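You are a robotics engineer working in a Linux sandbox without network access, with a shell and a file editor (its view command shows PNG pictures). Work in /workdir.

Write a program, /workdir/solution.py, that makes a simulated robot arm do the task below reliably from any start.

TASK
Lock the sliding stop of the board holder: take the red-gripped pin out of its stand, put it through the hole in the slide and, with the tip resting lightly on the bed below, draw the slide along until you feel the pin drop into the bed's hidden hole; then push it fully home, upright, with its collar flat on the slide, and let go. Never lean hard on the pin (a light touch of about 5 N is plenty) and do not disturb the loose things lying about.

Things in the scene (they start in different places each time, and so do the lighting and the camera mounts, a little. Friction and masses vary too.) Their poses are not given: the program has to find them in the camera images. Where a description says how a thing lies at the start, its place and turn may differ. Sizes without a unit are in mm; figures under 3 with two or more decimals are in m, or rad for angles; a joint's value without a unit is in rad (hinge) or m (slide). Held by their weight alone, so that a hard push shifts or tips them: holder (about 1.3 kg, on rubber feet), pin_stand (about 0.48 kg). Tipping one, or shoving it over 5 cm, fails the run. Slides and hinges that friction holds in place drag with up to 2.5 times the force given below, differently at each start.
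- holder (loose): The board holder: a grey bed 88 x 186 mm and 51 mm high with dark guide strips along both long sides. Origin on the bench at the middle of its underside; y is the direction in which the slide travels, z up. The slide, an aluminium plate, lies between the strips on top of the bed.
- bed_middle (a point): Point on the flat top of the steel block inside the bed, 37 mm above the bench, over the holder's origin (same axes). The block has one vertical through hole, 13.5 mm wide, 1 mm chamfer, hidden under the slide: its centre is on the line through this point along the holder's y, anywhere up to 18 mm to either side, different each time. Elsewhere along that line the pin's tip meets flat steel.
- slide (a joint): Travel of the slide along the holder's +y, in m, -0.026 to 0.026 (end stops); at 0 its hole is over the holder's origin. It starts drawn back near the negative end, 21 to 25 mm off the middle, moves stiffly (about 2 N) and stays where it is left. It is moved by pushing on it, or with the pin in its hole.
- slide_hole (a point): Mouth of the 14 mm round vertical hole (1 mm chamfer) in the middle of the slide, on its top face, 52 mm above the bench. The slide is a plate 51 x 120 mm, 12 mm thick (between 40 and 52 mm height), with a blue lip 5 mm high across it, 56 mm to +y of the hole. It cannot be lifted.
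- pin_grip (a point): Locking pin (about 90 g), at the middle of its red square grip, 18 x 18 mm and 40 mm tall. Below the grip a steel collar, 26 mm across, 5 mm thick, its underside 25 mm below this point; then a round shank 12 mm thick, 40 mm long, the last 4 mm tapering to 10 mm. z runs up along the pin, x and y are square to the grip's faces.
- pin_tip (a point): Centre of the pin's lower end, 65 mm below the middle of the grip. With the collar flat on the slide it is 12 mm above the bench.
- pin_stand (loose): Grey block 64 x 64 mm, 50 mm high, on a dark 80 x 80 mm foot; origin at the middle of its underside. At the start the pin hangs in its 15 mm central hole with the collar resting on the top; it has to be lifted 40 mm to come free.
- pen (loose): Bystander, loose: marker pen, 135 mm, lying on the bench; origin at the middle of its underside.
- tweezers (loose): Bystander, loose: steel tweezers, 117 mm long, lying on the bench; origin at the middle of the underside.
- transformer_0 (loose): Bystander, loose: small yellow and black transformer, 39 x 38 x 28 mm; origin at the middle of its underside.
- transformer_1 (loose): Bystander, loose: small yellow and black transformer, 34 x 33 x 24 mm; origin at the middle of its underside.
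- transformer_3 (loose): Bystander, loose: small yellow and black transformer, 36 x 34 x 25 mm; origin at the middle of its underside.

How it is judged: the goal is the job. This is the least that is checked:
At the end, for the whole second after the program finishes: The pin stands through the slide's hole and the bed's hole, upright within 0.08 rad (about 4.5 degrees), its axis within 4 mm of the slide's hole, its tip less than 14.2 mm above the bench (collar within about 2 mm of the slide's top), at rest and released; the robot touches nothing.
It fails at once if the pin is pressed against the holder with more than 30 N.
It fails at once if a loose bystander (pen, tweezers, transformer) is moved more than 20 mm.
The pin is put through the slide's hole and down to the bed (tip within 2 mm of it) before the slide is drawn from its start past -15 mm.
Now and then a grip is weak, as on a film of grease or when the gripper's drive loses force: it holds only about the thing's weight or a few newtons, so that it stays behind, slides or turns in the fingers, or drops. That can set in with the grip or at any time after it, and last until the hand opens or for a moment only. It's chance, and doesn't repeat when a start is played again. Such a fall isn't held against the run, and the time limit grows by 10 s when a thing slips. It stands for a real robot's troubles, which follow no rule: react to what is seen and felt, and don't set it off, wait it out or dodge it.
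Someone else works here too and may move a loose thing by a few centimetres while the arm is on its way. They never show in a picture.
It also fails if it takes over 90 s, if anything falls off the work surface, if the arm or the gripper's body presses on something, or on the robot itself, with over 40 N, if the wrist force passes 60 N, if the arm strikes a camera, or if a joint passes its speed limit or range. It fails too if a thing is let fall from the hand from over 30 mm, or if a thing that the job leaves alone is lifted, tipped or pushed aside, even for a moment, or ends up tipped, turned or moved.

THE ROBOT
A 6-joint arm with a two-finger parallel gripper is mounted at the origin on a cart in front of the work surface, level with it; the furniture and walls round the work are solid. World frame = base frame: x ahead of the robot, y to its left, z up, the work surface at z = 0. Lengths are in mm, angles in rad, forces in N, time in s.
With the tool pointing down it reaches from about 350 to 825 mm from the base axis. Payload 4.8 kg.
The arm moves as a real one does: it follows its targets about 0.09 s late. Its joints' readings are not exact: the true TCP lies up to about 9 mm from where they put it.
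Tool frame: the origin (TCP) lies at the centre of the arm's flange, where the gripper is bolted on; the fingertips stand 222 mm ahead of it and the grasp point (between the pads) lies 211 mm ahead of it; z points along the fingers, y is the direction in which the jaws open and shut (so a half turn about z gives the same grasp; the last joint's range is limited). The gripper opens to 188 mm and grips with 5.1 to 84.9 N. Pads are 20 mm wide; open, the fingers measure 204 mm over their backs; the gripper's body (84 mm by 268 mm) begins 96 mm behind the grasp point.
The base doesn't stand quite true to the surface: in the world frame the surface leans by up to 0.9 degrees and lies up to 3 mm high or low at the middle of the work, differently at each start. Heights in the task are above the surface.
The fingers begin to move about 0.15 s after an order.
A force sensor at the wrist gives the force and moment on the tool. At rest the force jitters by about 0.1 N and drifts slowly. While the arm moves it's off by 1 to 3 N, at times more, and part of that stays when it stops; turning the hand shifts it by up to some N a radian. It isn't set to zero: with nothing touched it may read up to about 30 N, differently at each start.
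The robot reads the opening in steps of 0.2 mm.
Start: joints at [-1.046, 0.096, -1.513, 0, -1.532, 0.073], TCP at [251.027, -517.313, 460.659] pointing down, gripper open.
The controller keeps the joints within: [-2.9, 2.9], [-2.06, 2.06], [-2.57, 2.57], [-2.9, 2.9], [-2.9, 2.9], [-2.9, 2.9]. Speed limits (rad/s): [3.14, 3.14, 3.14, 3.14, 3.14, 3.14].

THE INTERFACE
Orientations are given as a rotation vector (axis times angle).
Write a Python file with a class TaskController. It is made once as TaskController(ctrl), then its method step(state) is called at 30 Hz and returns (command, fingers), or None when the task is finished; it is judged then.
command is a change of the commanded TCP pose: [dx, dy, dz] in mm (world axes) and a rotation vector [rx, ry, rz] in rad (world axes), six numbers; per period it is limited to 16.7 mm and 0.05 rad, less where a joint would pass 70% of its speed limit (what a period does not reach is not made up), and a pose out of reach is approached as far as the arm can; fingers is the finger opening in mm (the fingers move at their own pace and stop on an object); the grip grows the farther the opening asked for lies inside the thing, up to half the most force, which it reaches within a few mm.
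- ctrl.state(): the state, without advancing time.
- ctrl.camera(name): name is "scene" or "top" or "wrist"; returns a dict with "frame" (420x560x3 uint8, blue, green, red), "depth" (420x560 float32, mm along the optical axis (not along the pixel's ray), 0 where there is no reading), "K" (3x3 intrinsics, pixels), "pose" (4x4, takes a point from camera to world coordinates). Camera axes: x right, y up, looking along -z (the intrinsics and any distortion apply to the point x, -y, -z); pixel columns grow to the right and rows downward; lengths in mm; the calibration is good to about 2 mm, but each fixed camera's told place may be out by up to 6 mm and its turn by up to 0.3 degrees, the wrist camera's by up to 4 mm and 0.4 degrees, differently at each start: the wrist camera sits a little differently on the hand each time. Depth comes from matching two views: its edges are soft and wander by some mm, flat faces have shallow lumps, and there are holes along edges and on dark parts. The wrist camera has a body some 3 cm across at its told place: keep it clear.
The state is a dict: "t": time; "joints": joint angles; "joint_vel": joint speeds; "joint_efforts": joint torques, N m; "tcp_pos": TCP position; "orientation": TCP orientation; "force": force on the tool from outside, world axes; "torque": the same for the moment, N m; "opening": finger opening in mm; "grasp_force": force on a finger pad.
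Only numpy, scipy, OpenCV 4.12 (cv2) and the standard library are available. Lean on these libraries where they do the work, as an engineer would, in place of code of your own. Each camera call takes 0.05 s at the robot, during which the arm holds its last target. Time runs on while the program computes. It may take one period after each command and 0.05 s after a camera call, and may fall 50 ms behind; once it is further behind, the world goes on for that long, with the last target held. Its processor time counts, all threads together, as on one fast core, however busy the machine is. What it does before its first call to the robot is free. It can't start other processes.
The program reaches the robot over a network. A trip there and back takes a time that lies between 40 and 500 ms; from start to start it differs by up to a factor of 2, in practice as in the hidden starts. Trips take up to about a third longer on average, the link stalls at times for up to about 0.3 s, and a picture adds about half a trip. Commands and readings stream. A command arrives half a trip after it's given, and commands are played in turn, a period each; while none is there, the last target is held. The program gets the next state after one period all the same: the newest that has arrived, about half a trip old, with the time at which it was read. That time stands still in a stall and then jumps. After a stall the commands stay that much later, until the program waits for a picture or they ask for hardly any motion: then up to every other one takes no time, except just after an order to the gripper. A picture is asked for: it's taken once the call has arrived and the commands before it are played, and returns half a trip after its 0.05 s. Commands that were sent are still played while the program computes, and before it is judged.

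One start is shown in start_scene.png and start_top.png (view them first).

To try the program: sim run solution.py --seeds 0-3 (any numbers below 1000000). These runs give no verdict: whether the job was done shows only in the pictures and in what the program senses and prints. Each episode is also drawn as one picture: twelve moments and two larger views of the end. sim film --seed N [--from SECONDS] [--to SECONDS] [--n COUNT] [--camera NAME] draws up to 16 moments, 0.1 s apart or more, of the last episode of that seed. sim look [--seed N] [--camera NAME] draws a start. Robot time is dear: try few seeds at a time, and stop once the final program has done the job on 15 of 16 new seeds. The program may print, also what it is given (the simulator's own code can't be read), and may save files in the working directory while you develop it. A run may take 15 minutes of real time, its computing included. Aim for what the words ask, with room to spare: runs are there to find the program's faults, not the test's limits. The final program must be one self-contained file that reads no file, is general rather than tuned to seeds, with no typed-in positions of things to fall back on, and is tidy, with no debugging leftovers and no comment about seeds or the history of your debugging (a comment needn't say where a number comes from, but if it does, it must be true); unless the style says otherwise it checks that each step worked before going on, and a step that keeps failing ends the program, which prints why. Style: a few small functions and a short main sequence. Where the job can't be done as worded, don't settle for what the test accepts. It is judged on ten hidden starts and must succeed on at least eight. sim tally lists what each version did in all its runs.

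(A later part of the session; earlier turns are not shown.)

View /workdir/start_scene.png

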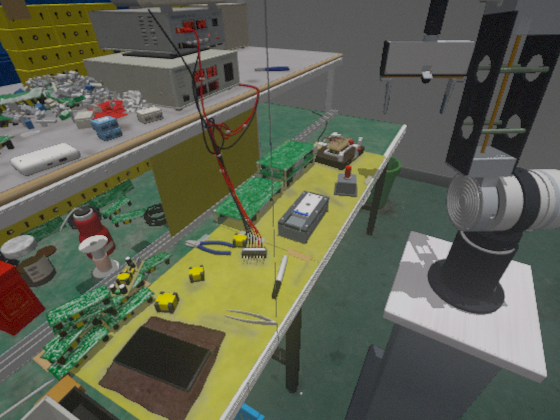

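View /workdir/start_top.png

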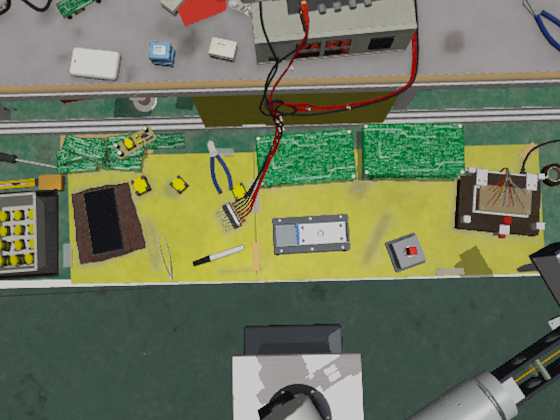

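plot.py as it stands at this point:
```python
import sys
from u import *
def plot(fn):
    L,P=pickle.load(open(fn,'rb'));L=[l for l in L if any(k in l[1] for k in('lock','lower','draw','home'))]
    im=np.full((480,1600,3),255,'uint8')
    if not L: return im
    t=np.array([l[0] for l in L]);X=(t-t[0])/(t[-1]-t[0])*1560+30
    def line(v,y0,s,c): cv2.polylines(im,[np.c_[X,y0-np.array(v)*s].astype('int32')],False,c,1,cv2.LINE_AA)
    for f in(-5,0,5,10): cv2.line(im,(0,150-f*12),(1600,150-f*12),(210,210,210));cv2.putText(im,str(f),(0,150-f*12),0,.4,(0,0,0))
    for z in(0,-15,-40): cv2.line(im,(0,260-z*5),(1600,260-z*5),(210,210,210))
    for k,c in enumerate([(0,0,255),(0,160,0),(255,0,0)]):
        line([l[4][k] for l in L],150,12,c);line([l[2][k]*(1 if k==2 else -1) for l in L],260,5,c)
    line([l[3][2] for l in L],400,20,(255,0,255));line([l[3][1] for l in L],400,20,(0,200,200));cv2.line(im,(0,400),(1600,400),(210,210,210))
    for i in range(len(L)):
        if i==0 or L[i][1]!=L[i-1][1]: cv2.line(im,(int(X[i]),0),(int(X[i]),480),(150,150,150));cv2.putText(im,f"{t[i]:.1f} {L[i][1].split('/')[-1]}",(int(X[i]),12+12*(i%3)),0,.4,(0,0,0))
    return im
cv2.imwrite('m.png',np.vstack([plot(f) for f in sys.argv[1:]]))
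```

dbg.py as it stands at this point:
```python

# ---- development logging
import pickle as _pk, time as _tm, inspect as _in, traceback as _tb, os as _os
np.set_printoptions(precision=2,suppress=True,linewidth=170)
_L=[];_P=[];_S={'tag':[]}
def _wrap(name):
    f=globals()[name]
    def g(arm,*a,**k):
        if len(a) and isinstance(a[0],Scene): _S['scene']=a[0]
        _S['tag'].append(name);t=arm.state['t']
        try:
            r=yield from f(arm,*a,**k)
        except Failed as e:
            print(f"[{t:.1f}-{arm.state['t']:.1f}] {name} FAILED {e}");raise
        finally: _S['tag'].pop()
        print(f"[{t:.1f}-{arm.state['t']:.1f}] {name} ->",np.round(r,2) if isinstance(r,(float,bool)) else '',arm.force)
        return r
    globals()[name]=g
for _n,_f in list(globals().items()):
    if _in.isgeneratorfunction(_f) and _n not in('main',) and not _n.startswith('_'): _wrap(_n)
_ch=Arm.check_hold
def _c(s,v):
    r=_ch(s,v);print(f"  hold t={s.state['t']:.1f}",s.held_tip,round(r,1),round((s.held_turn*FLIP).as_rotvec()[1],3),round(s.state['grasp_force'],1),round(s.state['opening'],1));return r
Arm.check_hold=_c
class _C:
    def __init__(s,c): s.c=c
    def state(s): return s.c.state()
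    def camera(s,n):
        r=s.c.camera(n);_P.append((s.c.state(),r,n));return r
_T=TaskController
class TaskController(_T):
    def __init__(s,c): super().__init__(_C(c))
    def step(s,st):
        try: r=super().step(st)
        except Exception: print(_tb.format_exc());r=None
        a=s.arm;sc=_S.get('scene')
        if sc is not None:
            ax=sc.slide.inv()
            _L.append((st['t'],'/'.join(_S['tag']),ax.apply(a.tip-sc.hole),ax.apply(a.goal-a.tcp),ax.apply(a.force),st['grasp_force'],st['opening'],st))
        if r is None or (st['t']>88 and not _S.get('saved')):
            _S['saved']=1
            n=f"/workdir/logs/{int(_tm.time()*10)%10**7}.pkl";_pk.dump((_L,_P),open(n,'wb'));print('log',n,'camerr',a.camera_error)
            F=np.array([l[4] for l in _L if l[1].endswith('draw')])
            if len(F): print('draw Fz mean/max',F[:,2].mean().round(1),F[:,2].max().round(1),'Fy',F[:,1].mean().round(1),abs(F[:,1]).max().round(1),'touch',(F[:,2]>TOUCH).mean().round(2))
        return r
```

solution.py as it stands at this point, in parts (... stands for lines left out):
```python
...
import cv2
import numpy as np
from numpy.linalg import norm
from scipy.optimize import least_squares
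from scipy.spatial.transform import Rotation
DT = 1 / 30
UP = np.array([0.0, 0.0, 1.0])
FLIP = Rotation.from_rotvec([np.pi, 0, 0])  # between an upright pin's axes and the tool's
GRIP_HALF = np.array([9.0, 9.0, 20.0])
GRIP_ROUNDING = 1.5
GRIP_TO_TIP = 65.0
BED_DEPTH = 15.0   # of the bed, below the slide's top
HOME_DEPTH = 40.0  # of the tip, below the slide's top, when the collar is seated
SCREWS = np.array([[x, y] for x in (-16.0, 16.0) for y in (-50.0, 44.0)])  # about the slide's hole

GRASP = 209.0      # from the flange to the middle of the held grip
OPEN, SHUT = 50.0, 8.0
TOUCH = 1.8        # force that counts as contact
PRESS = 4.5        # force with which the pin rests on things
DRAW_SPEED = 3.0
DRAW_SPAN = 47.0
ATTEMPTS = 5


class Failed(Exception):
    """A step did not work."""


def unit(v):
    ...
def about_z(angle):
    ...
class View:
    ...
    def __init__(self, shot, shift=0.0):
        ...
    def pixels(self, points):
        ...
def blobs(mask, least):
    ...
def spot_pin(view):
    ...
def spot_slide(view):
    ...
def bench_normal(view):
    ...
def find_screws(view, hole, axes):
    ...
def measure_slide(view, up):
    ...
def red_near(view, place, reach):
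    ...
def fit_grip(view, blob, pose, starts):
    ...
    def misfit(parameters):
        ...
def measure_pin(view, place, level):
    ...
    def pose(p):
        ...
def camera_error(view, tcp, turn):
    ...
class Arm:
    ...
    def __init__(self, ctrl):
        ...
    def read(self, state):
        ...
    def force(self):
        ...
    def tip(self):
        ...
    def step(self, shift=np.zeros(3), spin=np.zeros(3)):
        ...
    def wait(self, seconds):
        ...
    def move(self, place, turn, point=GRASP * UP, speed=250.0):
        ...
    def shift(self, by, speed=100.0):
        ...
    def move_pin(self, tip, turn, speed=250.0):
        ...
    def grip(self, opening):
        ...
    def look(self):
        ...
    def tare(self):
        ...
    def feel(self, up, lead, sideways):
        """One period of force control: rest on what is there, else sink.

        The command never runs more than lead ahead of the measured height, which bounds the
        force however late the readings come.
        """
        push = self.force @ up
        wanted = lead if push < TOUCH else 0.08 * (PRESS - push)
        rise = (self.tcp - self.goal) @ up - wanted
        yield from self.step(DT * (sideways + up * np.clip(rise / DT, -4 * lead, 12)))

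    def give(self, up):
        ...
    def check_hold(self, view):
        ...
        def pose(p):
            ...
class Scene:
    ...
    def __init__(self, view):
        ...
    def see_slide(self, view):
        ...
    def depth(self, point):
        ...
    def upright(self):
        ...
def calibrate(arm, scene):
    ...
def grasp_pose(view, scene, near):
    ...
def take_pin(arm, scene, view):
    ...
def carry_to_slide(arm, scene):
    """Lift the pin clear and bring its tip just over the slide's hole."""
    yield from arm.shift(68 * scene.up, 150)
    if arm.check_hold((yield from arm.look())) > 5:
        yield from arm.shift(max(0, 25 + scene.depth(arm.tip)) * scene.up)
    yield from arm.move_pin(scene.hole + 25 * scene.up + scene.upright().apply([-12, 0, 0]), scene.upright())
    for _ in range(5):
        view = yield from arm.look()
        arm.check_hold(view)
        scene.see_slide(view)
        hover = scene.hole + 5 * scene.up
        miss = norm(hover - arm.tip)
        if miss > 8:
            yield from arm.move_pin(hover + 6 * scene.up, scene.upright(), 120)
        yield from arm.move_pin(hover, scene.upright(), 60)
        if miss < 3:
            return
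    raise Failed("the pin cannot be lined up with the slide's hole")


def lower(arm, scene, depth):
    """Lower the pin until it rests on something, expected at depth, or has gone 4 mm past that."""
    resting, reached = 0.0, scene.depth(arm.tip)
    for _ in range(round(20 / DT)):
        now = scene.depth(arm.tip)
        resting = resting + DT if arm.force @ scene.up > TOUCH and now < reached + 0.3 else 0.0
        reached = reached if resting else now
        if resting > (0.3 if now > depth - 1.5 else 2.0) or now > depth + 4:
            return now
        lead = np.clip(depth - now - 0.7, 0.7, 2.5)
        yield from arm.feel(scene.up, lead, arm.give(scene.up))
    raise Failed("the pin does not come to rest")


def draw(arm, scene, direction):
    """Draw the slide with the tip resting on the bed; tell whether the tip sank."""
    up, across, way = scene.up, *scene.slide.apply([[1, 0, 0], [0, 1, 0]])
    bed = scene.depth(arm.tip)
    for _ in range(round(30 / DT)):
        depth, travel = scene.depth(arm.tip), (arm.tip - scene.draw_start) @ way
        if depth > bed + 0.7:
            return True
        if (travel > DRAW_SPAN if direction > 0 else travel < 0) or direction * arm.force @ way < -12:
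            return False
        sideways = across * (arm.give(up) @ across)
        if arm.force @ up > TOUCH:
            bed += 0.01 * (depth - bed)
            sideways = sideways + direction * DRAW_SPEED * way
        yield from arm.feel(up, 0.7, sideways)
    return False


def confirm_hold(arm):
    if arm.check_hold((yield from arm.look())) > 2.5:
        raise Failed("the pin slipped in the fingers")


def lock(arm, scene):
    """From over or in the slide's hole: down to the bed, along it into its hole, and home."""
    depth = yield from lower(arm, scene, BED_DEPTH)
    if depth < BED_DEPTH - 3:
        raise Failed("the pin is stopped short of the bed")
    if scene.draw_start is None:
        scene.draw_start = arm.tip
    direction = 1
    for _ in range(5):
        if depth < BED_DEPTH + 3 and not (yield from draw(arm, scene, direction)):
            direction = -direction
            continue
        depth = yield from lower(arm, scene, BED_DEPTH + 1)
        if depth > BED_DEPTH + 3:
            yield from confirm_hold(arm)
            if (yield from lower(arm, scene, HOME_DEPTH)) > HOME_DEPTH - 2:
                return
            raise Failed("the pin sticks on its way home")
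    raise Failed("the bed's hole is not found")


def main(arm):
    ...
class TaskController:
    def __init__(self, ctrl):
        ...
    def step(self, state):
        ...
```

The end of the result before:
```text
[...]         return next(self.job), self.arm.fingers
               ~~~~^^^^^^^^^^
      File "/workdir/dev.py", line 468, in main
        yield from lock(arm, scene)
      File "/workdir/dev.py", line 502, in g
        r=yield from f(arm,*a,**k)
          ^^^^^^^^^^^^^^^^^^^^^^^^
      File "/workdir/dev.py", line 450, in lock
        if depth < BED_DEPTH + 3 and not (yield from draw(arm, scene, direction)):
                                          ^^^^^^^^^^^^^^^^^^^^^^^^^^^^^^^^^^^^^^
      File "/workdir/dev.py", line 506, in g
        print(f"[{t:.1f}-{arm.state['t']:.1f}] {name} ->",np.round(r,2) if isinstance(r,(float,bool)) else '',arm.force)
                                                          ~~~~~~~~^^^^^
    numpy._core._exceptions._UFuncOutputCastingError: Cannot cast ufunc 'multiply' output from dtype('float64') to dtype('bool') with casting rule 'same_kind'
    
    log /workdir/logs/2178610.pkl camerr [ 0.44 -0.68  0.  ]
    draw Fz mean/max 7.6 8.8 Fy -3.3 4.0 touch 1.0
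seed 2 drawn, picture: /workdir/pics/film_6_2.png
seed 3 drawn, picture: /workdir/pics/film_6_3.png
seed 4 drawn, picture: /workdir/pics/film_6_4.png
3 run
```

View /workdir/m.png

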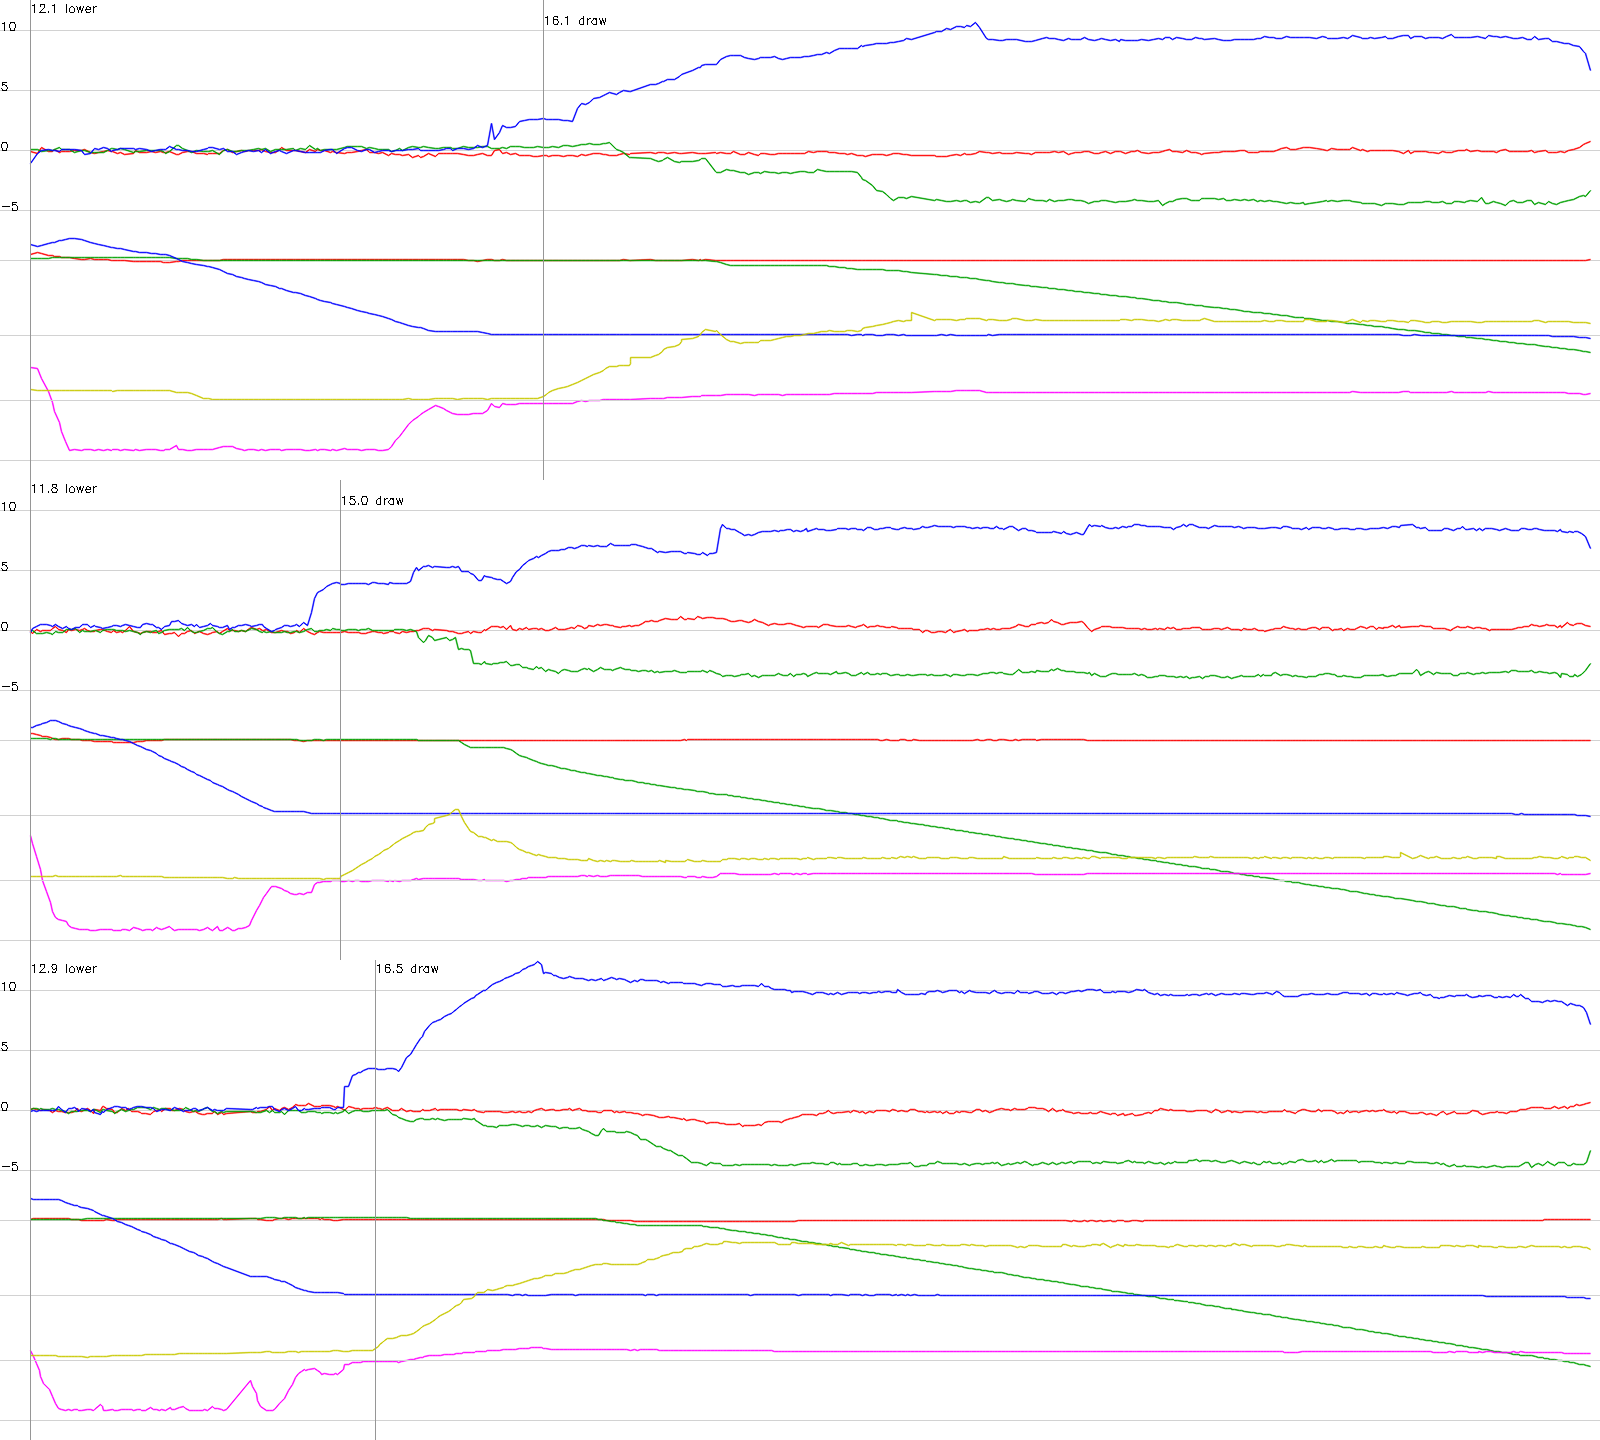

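```bash
cd /workdir; python3 - <<'E'
s=open('solution.py').read()
a=s.index("        push = self.force @ up\n");b=s.index("    def give(")
s=s[:a]+'''        push, ahead = self.force @ up, (self.tcp - self.goal) @ up
        if push < TOUCH:
            rise = np.clip((ahead - lead) / DT, -10, 12)
        else:
            most = 0.6 if push > PRESS else 2.5
            rise = min(max(0.15 * (push - PRESS), (ahead - most) / DT), 12)
        yield from self.step(DT * (sideways + up * rise))

'''+s[b:]
a=s.index("def draw(");b=s.index("def confirm_hold")
s=s[:a]+'''def draw(arm, scene, direction):
    """Draw the slide, tip resting on the bed, until the tip gives way (True) or travel ends (False)."""
    across, way, up = scene.slide.apply(np.diag([1, direction, 1]))
    bed = scene.depth(arm.tip)
    for _ in range(round(25 / DT)):
        depth, travel = scene.depth(arm.tip), direction * (arm.tip - scene.draw_start) @ way
        bed += 0.01 * (depth - bed)
        gave_way = depth > bed + 0.6 or arm.force @ up < TOUCH
        ended = (travel > DRAW_SPAN if direction > 0 else travel < 0) or arm.force @ way < -12
        if gave_way or ended:
            aim = arm.tip + EDGE_TO_MIDDLE * gave_way * way
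            yield from arm.step(way * ((aim - arm.goal - arm.goal_turn.apply(arm.held_tip)) @ way))
            return not ended
        yield from arm.feel(up, 0.7, DRAW_SPEED * way + across * (arm.give(up) @ across))
    raise Failed("the slide does not move")


'''+s[b:]
s=s.replace("DRAW_SPAN = 47.0\n","DRAW_SPAN = 47.0\nEDGE_TO_MIDDLE = 2.2  # from where the tip loses its footing to the middle of the bed's hole\n")
s=s.replace("    for _ in range(5):\n        if depth < BED_DEPTH + 3","    for _ in range(20):\n        if depth < BED_DEPTH + 3")
open('solution.py','w').write(s)
s=open('dbg.py').read().replace("np.round(r,2)","round(float(r),2)");open('dbg.py','w').write(s)
E
cat > go.sh <<'E'
cd /workdir; cat solution.py dbg.py > dev.py; sim run dev.py --seeds $1 | tee out.txt; python3 plot.py $(grep -o '/workdir/logs/[0-9]*.pkl' out.txt | head -4)
E
bash go.sh 3-6
```

View /workdir/m.png

```text
seed 3: ran (62.23 s, 0.52 s of it while the program computed)
  peaks (forces smoothed over 0.04 s; joint_speed as a share of its limit): {'wrist_N': 11.88, 'joint_speed': 0.45}; upsets: ['holder was moved 25 mm at 1.6 s']
  printed:
    [0.0-3.5] calibrate ->  [ 1.24  0.14 -0.05]
    [3.5-7.2] take_pin ->  [2.12 0.3  0.24]
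      hold t=8.6 [ -0.64   0.   274.24] 0.7 -0.003 42.4 17.9
      hold t=10.6 [ -0.62   0.   273.56] 0.7 -0.002 42.4 17.9
      hold t=12.2 [ -0.18   0.   273.35] 0.5 -0.005 42.4 17.9
    [7.2-12.5] carry_to_slide ->  [ 1.01  0.38 -1.19]
    [12.7-16.3] lower -> 14.55 [0.04 0.17 4.95]
    [16.3-20.1] draw -> 1.0 [ 1.23 -3.27 -0.35]
    [20.1-21.1] lower -> 14.66 [-0.31  0.39  6.93]
    [21.1-23.8] draw -> 1.0 [ 0.32 -2.58  0.78]
    [23.8-24.5] lower -> 14.61 [-0.82 -2.24  3.4 ]
    [24.5-28.5] draw -> 1.0 [ 1.94 -2.81  1.11]
    [28.5-29.3] lower -> 14.64 [-0.12  0.08  2.08]
    [29.3-32.9] draw -> 1.0 [ 1.39 -2.93  0.36]
    [32.9-34.1] lower -> 15.0 [-0.19  0.28  8.8 ]
    [34.1-36.8] draw -> 1.0 [ 0.4  -2.8   0.74]
    [36.8-38.1] lower -> 14.88 [-0.28 -0.16  8.41]
    [38.1-41.2] draw -> 1.0 [ 1.25 -3.03  0.74]
    [41.2-42.6] lower -> 14.86 [-0.5  -1.38  8.97]
    [42.6-44.7] draw -> 0.0 [-0.96 -4.02  7.6 ]
    [44.7-46.9] draw -> 1.0 [-0.19  0.37  1.6 ]
    [46.9-47.8] lower -> 14.82 [-0.    1.01  6.37]
    [47.8-52.3] draw -> 1.0 [-0.09  2.71  0.3 ]
    [52.3-54.6] lower -> 20.03 [ 0.01 -0.11  0.47]
      hold t=55.3 [  0.06   0.   274.01] 0.7 0.003 42.4 17.9
    [54.6-55.3] confirm_hold ->  [-0.15 -0.18  0.56]
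    [55.3-58.8] lower -> 40.34 [-0.97  0.34  5.7 ]
    [12.7-58.8] lock ->  [-0.97  0.34  5.7 ]
    END [-0.1   0.18 24.87] [-0.01  0.01  1.  ]
    log /workdir/logs/2180204.pkl camerr [-0.17 -0.59  0.  ]
    draw Fz mean/max 7.3 13.4 Fy -0.7 4.6 touch 0.99
seed 4: ran (37.09 s, 0.7 s of it while the program computed)
  peaks (forces smoothed over 0.04 s; joint_speed as a share of its limit): {'wrist_N': 8.29, 'joint_speed': 0.44}
  printed:
    [0.0-2.6] calibrate ->  [-3.04 -1.31 -3.08]
    [2.6-6.4] take_pin ->  [-0.95 -0.48 -3.6 ]
      hold t=7.7 [  0.31   0.   273.68] 0.4 -0.011 42.4 17.7
      hold t=9.9 [  0.75   0.   273.41] 0.5 -0.004 42.4 17.7
      hold t=11.4 [  0.57   0.   273.42] 0.2 -0.011 42.4 17.7
    [6.4-11.7] carry_to_slide ->  [-3.37 -1.38 -3.87]
    [11.8-15.0] lower -> 14.73 [-0.18  0.15  3.74]
    [15.0-19.1] draw -> 1.0 [ 0.54 -2.88  1.38]
    [19.1-19.8] lower -> 14.72 [-0.29  0.46  6.03]
    [19.8-23.0] draw -> 1.0 [-0.13 -2.22  1.48]
    [23.0-23.9] lower -> 14.63 [-0.36  0.11  2.87]
    [23.9-27.6] draw -> 1.0 [-0.44 -2.38 -0.36]
    [27.6-30.1] lower -> 20.1 [-0.43 -0.15  0.08]
      hold t=30.8 [  0.2    0.   273.68] 0.5 -0.011 42.4 17.7
    [30.1-30.8] confirm_hold ->  [-0.31 -0.08 -0.03]
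    [30.8-33.7] lower -> 39.87 [-0.23  0.4   5.56]
    [11.8-33.7] lock ->  [-0.23  0.4   5.56]
    END [ 0.09 -1.42 24.83] [-0.01 -0.01  1.  ]
    log /workdir/logs/2179908.pkl camerr [ 0.46 -0.71  0.  ]
    draw Fz mean/max 6.7 9.9 Fy -1.8 4.3 touch 0.99
seed 5: ran (42.43 s, 0.56 s of it while the program computed)
  peaks (forces smoothed over 0.04 s; joint_speed as a share of its limit): {'wrist_N': 13.11, 'joint_speed': 0.33}
  printed:
    [0.0-3.4] calibrate ->  [-0.38 -7.89 -1.15]
    [3.4-7.0] take_pin ->  [-0.17 -9.72 -2.02]
      hold t=8.4 [ -0.24   0.   273.97] 0.2 -0.023 42.4 17.7
      hold t=10.4 [  0.13   0.   273.75] 0.4 -0.015 42.4 17.7
      hold t=11.9 [  0.12   0.   273.74] 0.0 -0.013 42.4 17.7
    [7.0-12.2] carry_to_slide ->  [-0.46 -7.36 -2.27]
    [12.4-16.1] lower -> 15.38 [-0.74  0.18  5.37]
    [16.1-20.7] draw -> 1.0 [ 0.31 -3.88  0.2 ]
    [20.7-21.7] lower -> 15.41 [0.04 3.52 6.82]
    [21.7-24.8] draw -> 1.0 [ 0.7  -3.35  1.57]
    [24.8-25.1] lower -> 15.36 [-0.01 -3.69  3.6 ]
    [25.1-28.6] draw -> 1.0 [ 0.01 -3.24  1.68]
    [28.6-29.2] lower -> 15.44 [-1.33 -2.56  5.5 ]
    [29.2-32.1] draw -> 1.0 [ 0.8  -3.57  1.62]
    [32.1-34.7] lower -> 20.03 [ 0.15  0.14 -0.14]
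      hold t=35.5 [ -0.15   0.   273.7 ] 0.3 -0.016 42.4 17.7
    [34.7-35.5] confirm_hold ->  [0.04 0.15 0.08]
    [35.5-39.0] lower -> 40.29 [-1.19  1.14  5.84]
    [12.4-39.0] lock ->  [-1.19  1.14  5.84]
    END [-0.25 -0.78 24.45] [0.01 0.02 1.  ]
    log /workdir/logs/2179997.pkl camerr [2.72 0.13 0.  ]
    draw Fz mean/max 7.2 14.3 Fy -1.7 4.4 touch 0.99
seed 6: ran (41.43 s, 0.41 s of it while the program computed)
  peaks (forces smoothed over 0.04 s; joint_speed as a share of its limit): {'wrist_N': 10.78, 'joint_speed': 0.3}
  printed:
    [0.0-2.6] calibrate ->  [-6.18  5.98  0.61]
    [2.6-5.8] take_pin ->  [-4.83  6.19  0.19]
      hold t=7.2 [ -1.78   0.   273.38] 1.9 -0.03 42.4 17.7
      hold t=8.9 [ -1.79   0.   273.3 ] 0.1 -0.027 42.4 17.7
      hold t=10.4 [ -1.44   0.   273.11] 0.4 -0.027 42.4 17.7
    [5.8-10.7] carry_to_slide ->  [-6.15  6.11 -0.21]
    [10.9-14.1] lower -> 14.41 [-0.65  0.13  6.36]
    [14.1-21.5] draw -> 1.0 [ 0.53 -3.41  0.43]
    [21.5-24.6] lower -> 14.46 [ 0.27 -1.3   8.68]
    [24.6-27.5] draw -> 1.0 [ 0.79 -3.4   0.54]
    [27.5-28.8] lower -> 14.51 [-2.77 -1.95  6.43]
    [28.8-31.4] draw -> 1.0 [ 0.51 -3.39 -0.78]
    [31.4-34.2] lower -> 20.04 [ 0.69  0.07 -0.16]
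      hold t=35.0 [ -1.3    0.   273.31] 0.2 -0.021 42.4 17.7
    [34.2-35.0] confirm_hold ->  [ 0.3   0.22 -0.01]
    [35.0-38.1] lower -> 39.34 [0.26 0.28 6.19]
    [10.9-38.1] lock ->  [0.26 0.28 6.19]
    END [-0.26 -0.68 25.02] [0.02 0.   1.  ]
    log /workdir/logs/2180027.pkl camerr [-1.01  0.38  0.  ]
    draw Fz mean/max 7.1 10.9 Fy -2.7 4.8 touch 0.99
seed 3 drawn, picture: /workdir/pics/film_10_3.png
seed 4 drawn, picture: /workdir/pics/film_10_4.png
seed 5 drawn, picture: /workdir/pics/film_10_5.png
seed 6 drawn, picture: /workdir/pics/film_10_6.png
4 run
```

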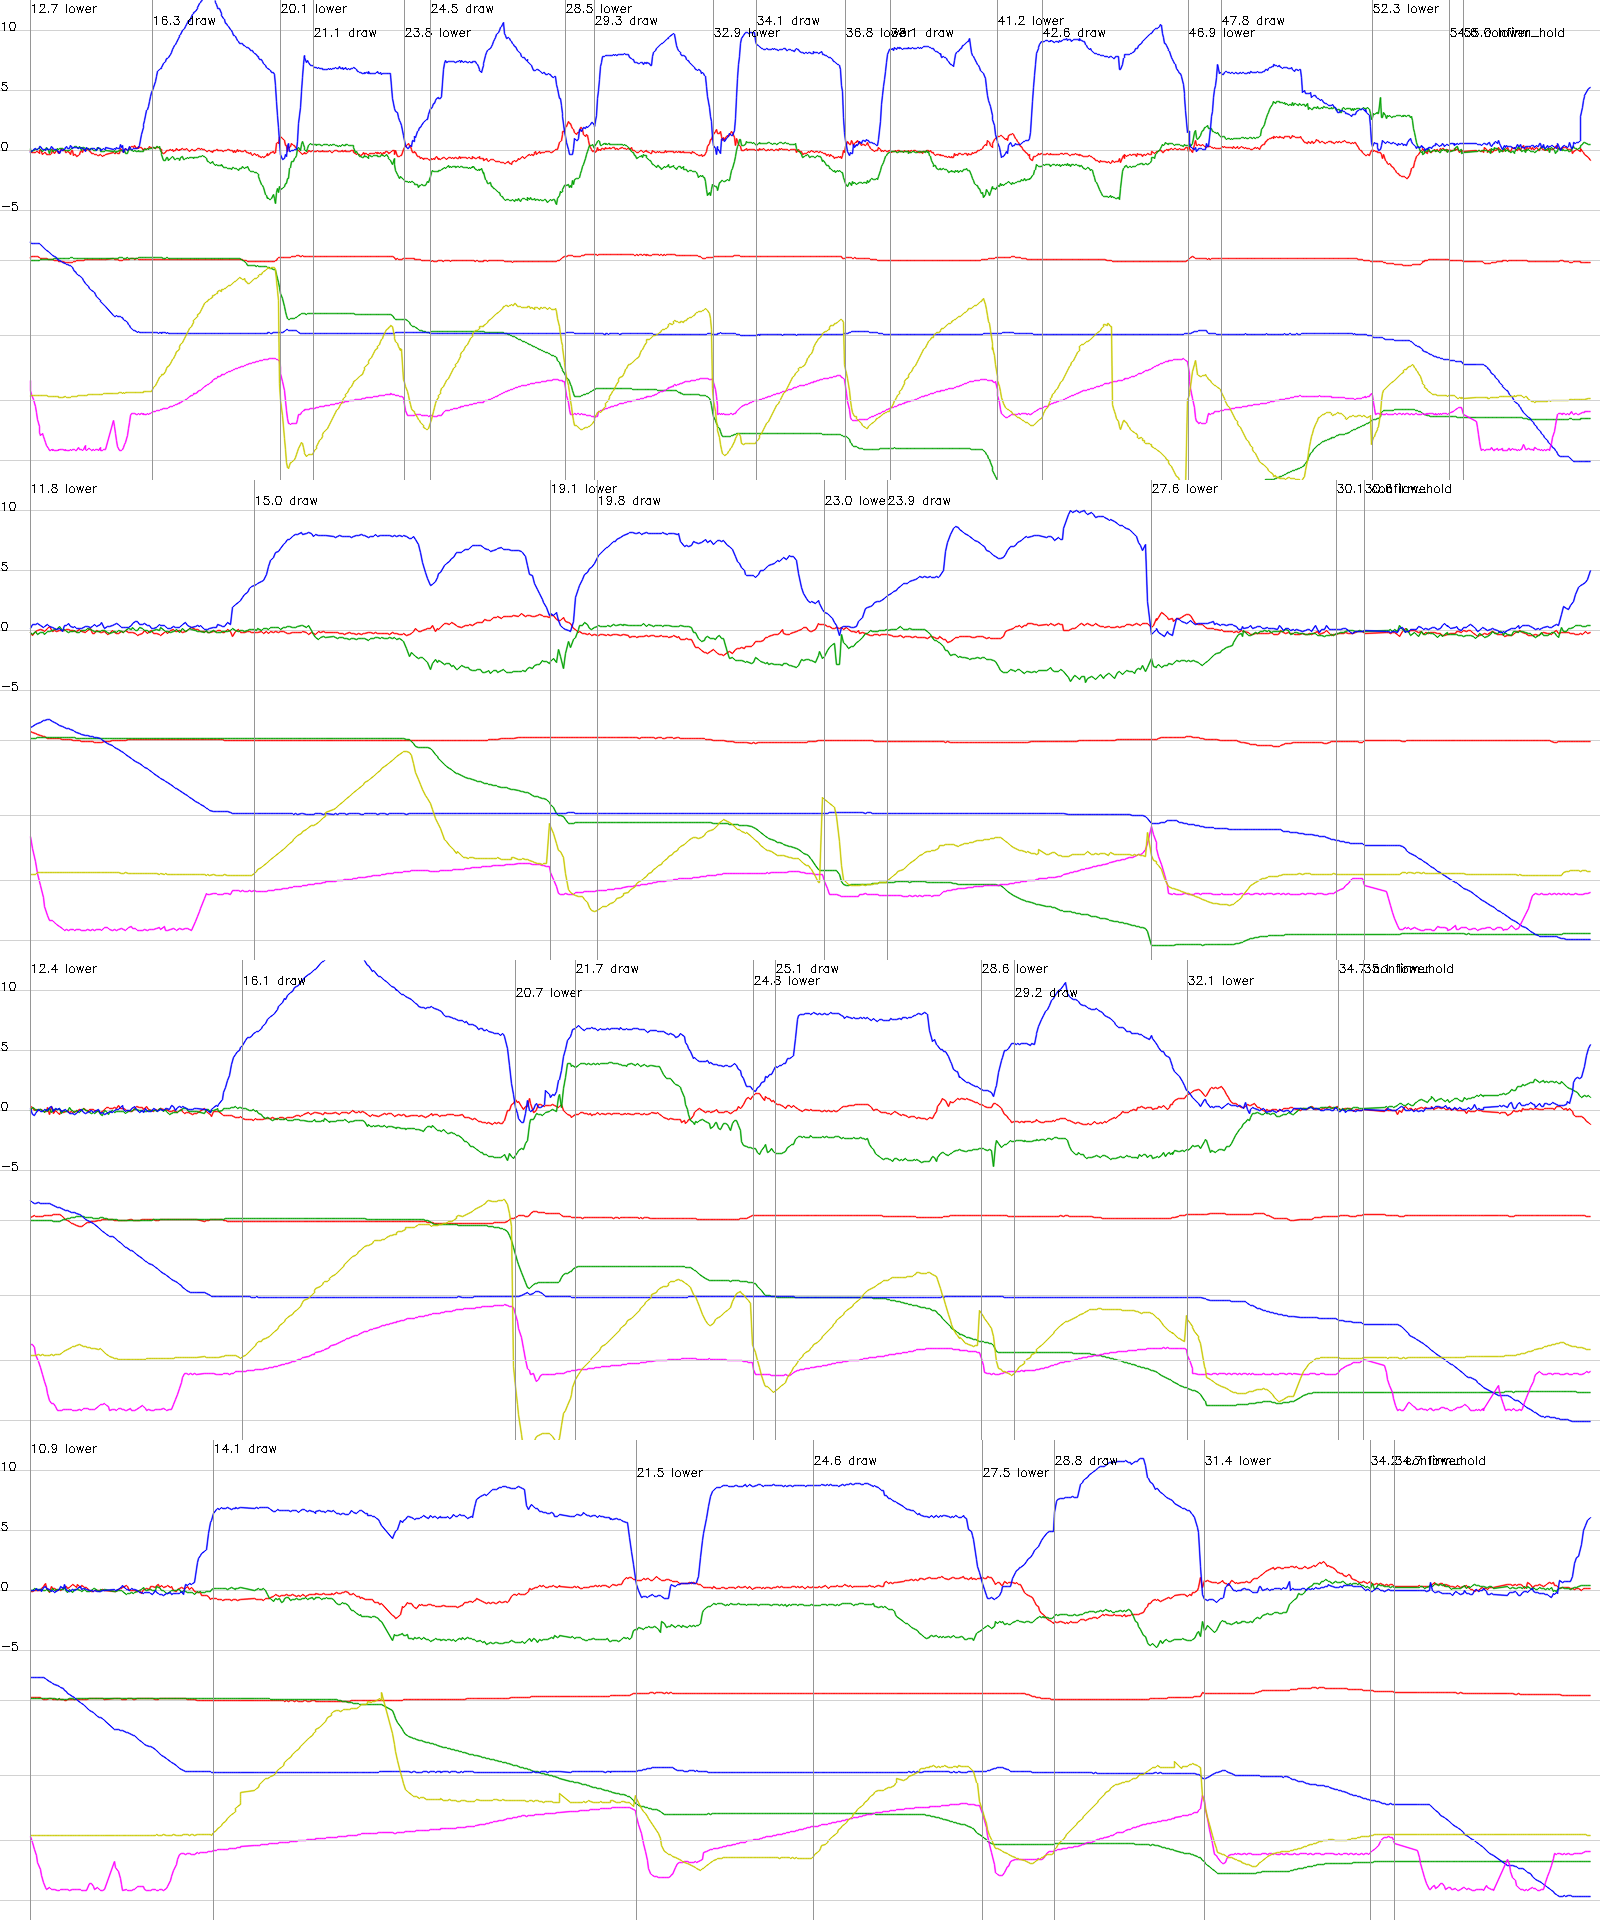

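```bash
cd /workdir; python3 - <<'E'
s=open('solution.py').read()
a=s.index("        push, ahead = self.force");b=s.index("    def give(")
s=s[:a]+'''        push, ahead = self.force @ up, (self.tcp - self.goal) @ up
        wanted = lead if push < TOUCH else 0.12 * (PRESS - push)
        yield from self.step(DT * (sideways + up * np.clip((ahead - wanted) / DT, -10, 12)))

'''+s[b:]
s=s.replace("TOUCH = 1.8 ","TOUCH = 1.3 ").replace("PRESS = 4.5 ","PRESS = 3.0 ")
s=s.replace("    for _ in range(round(25 / DT)):\n        depth, travel","    for t in np.arange(0, 25, DT):\n        depth, travel")
s=s.replace("arm.feel(up, 0.7, DRAW_SPEED * way","arm.feel(up, 0.4, DRAW_SPEED * min(1, 0.2 + t / 4) * way")
s=s.replace("gave_way = depth > bed + 0.6 or arm.force @ up < TOUCH","touched = t if arm.force @ up > TOUCH else touched\n        gave_way = depth > bed + 0.6 or t > touched + 0.5")
s=s.replace("    bed = scene.depth(arm.tip)\n","    bed, touched = scene.depth(arm.tip), 0\n")
s=s.replace("np.clip(depth - now - 0.7, 0.7, 2.5)","np.clip(depth - now - 1.0, 0.45, 2.5)")
open('solution.py','w').write(s)
E
bash go.sh 3,5,7 || bash go.sh 3-5
```

View /workdir/m.png

```text
seed 3: ran (41.15 s, 0.73 s of it while the program computed)
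  peaks (forces smoothed over 0.04 s; joint_speed as a share of its limit): {'wrist_N': 9.02, 'joint_speed': 0.45}; upsets: ['holder was moved 25 mm at 1.6 s']
  printed:
    [0.0-3.5] calibrate ->  [ 1.24  0.14 -0.05]
    [3.5-7.3] take_pin ->  [2.04 0.09 0.04]
      hold t=8.7 [ -0.91   0.   274.11] 0.9 -0.006 42.4 17.7
      hold t=10.8 [ -0.28   0.   273.59] 0.8 0.004 42.4 17.7
      hold t=12.3 [  0.68   0.   273.41] 1.0 0.006 42.4 17.7
    [7.3-12.7] carry_to_slide ->  [ 1.19  0.3  -1.25]
    [12.9-16.5] lower -> 14.61 [-0.15  0.08  3.47]
    [16.5-30.3] draw -> 1.0 [ 1.75 -3.13  0.  ]
    [30.3-33.3] lower -> 20.04 [-1.26  0.57  0.55]
      hold t=34.0 [ -0.86   0.   273.77] 1.6 -0.01 42.5 17.7
    [33.3-34.0] confirm_hold ->  [-0.72  1.79  0.21]
    [34.0-37.8] lower -> 40.09 [ 0.23 -0.15  2.7 ]
    [12.9-37.8] lock ->  [ 0.23 -0.15  2.7 ]
    END [ 0.7  -0.54 24.76] [-0.  0.  1.]
    log /workdir/logs/2181641.pkl camerr [-0.17 -0.59  0.  ]
    draw Fz mean/max 7.4 10.6 Fy -3.2 4.5 touch 1.0
seed 5: ran (42.85 s, 0.61 s of it while the program computed)
  peaks (forces smoothed over 0.04 s; joint_speed as a share of its limit): {'wrist_N': 11.7, 'joint_speed': 0.34}
  printed:
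    [0.0-3.4] calibrate ->  [-0.43 -7.8  -1.14]
    [3.4-7.0] take_pin ->  [-0.04 -9.59 -0.76]
      hold t=8.4 [  0.19   0.   273.73] 0.3 -0.012 42.4 17.7
      hold t=10.4 [ -0.38   0.   273.64] 0.6 -0.017 42.4 17.7
      hold t=12.0 [ -0.19   0.   273.55] 0.2 -0.02 42.4 17.7
    [7.0-12.3] carry_to_slide ->  [-0.53 -7.39 -2.18]
    [12.5-16.5] lower -> 15.28 [-0.28  0.06  2.1 ]
    [16.5-32.7] draw -> 1.0 [ 0.13 -3.09  0.32]
    [32.7-34.6] lower -> 20.01 [-0.37  2.65  0.28]
      hold t=35.3 [ -0.13   0.   273.6 ] 0.1 -0.018 42.5 17.7
    [34.6-35.3] confirm_hold ->  [-1.51  4.6   0.9 ]
    [35.3-39.4] lower -> 40.22 [-0.66  0.08  2.76]
    [12.5-39.4] lock ->  [-0.66  0.08  2.76]
    END [-0.68  0.69 24.41] [0.01 0.01 1.  ]
    log /workdir/logs/2181675.pkl camerr [2.75 0.08 0.  ]
    draw Fz mean/max 9.4 12.8 Fy -3.5 5.0 touch 1.0
seed 7: ran (38.99 s, 0.42 s of it while the program computed)
  peaks (forces smoothed over 0.04 s; joint_speed as a share of its limit): {'wrist_N': 9.71, 'joint_speed': 0.25}
  printed:
    [0.0-3.4] calibrate ->  [-0.72 -3.61  0.39]
    [3.4-6.6] take_pin ->  [-0.28 -3.5   0.64]
      hold t=8.0 [  0.06   0.   274.19] 0.2 0.002 42.4 17.7
      hold t=10.3 [  1.09   0.   274.12] 1.0 0.022 42.4 17.7
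      hold t=11.9 [  0.83   0.   274.03] 0.3 0.008 42.4 17.7
    [6.6-12.2] carry_to_slide ->  [ 0.13 -3.83 -0.19]
    [12.4-16.6] lower -> 15.18 [-0.64  0.35  1.99]
    [16.6-28.1] draw -> 1.0 [-0.15 -2.52 -0.37]
    [28.1-30.6] lower -> 20.1 [-0.9   0.43  0.36]
      hold t=31.3 [  0.96   0.   274.17] 0.2 0.015 42.4 17.7
    [30.6-31.3] confirm_hold ->  [-0.59  0.06  0.13]
    [31.3-35.6] lower -> 40.3 [-0.82 -0.19  2.01]
    [12.4-35.6] lock ->  [-0.82 -0.19  2.01]
    END [ 0.3  -0.86 24.34] [0.03 0.02 1.  ]
    log /workdir/logs/2181695.pkl camerr [-0.18 -2.    0.  ]
    draw Fz mean/max 7.7 10.7 Fy -2.7 4.1 touch 1.0
seed 3 drawn, picture: /workdir/pics/film_13_3.png
seed 5 drawn, picture: /workdir/pics/film_13_5.png
seed 7 drawn, picture: /workdir/pics/film_13_7.png
3 run
```

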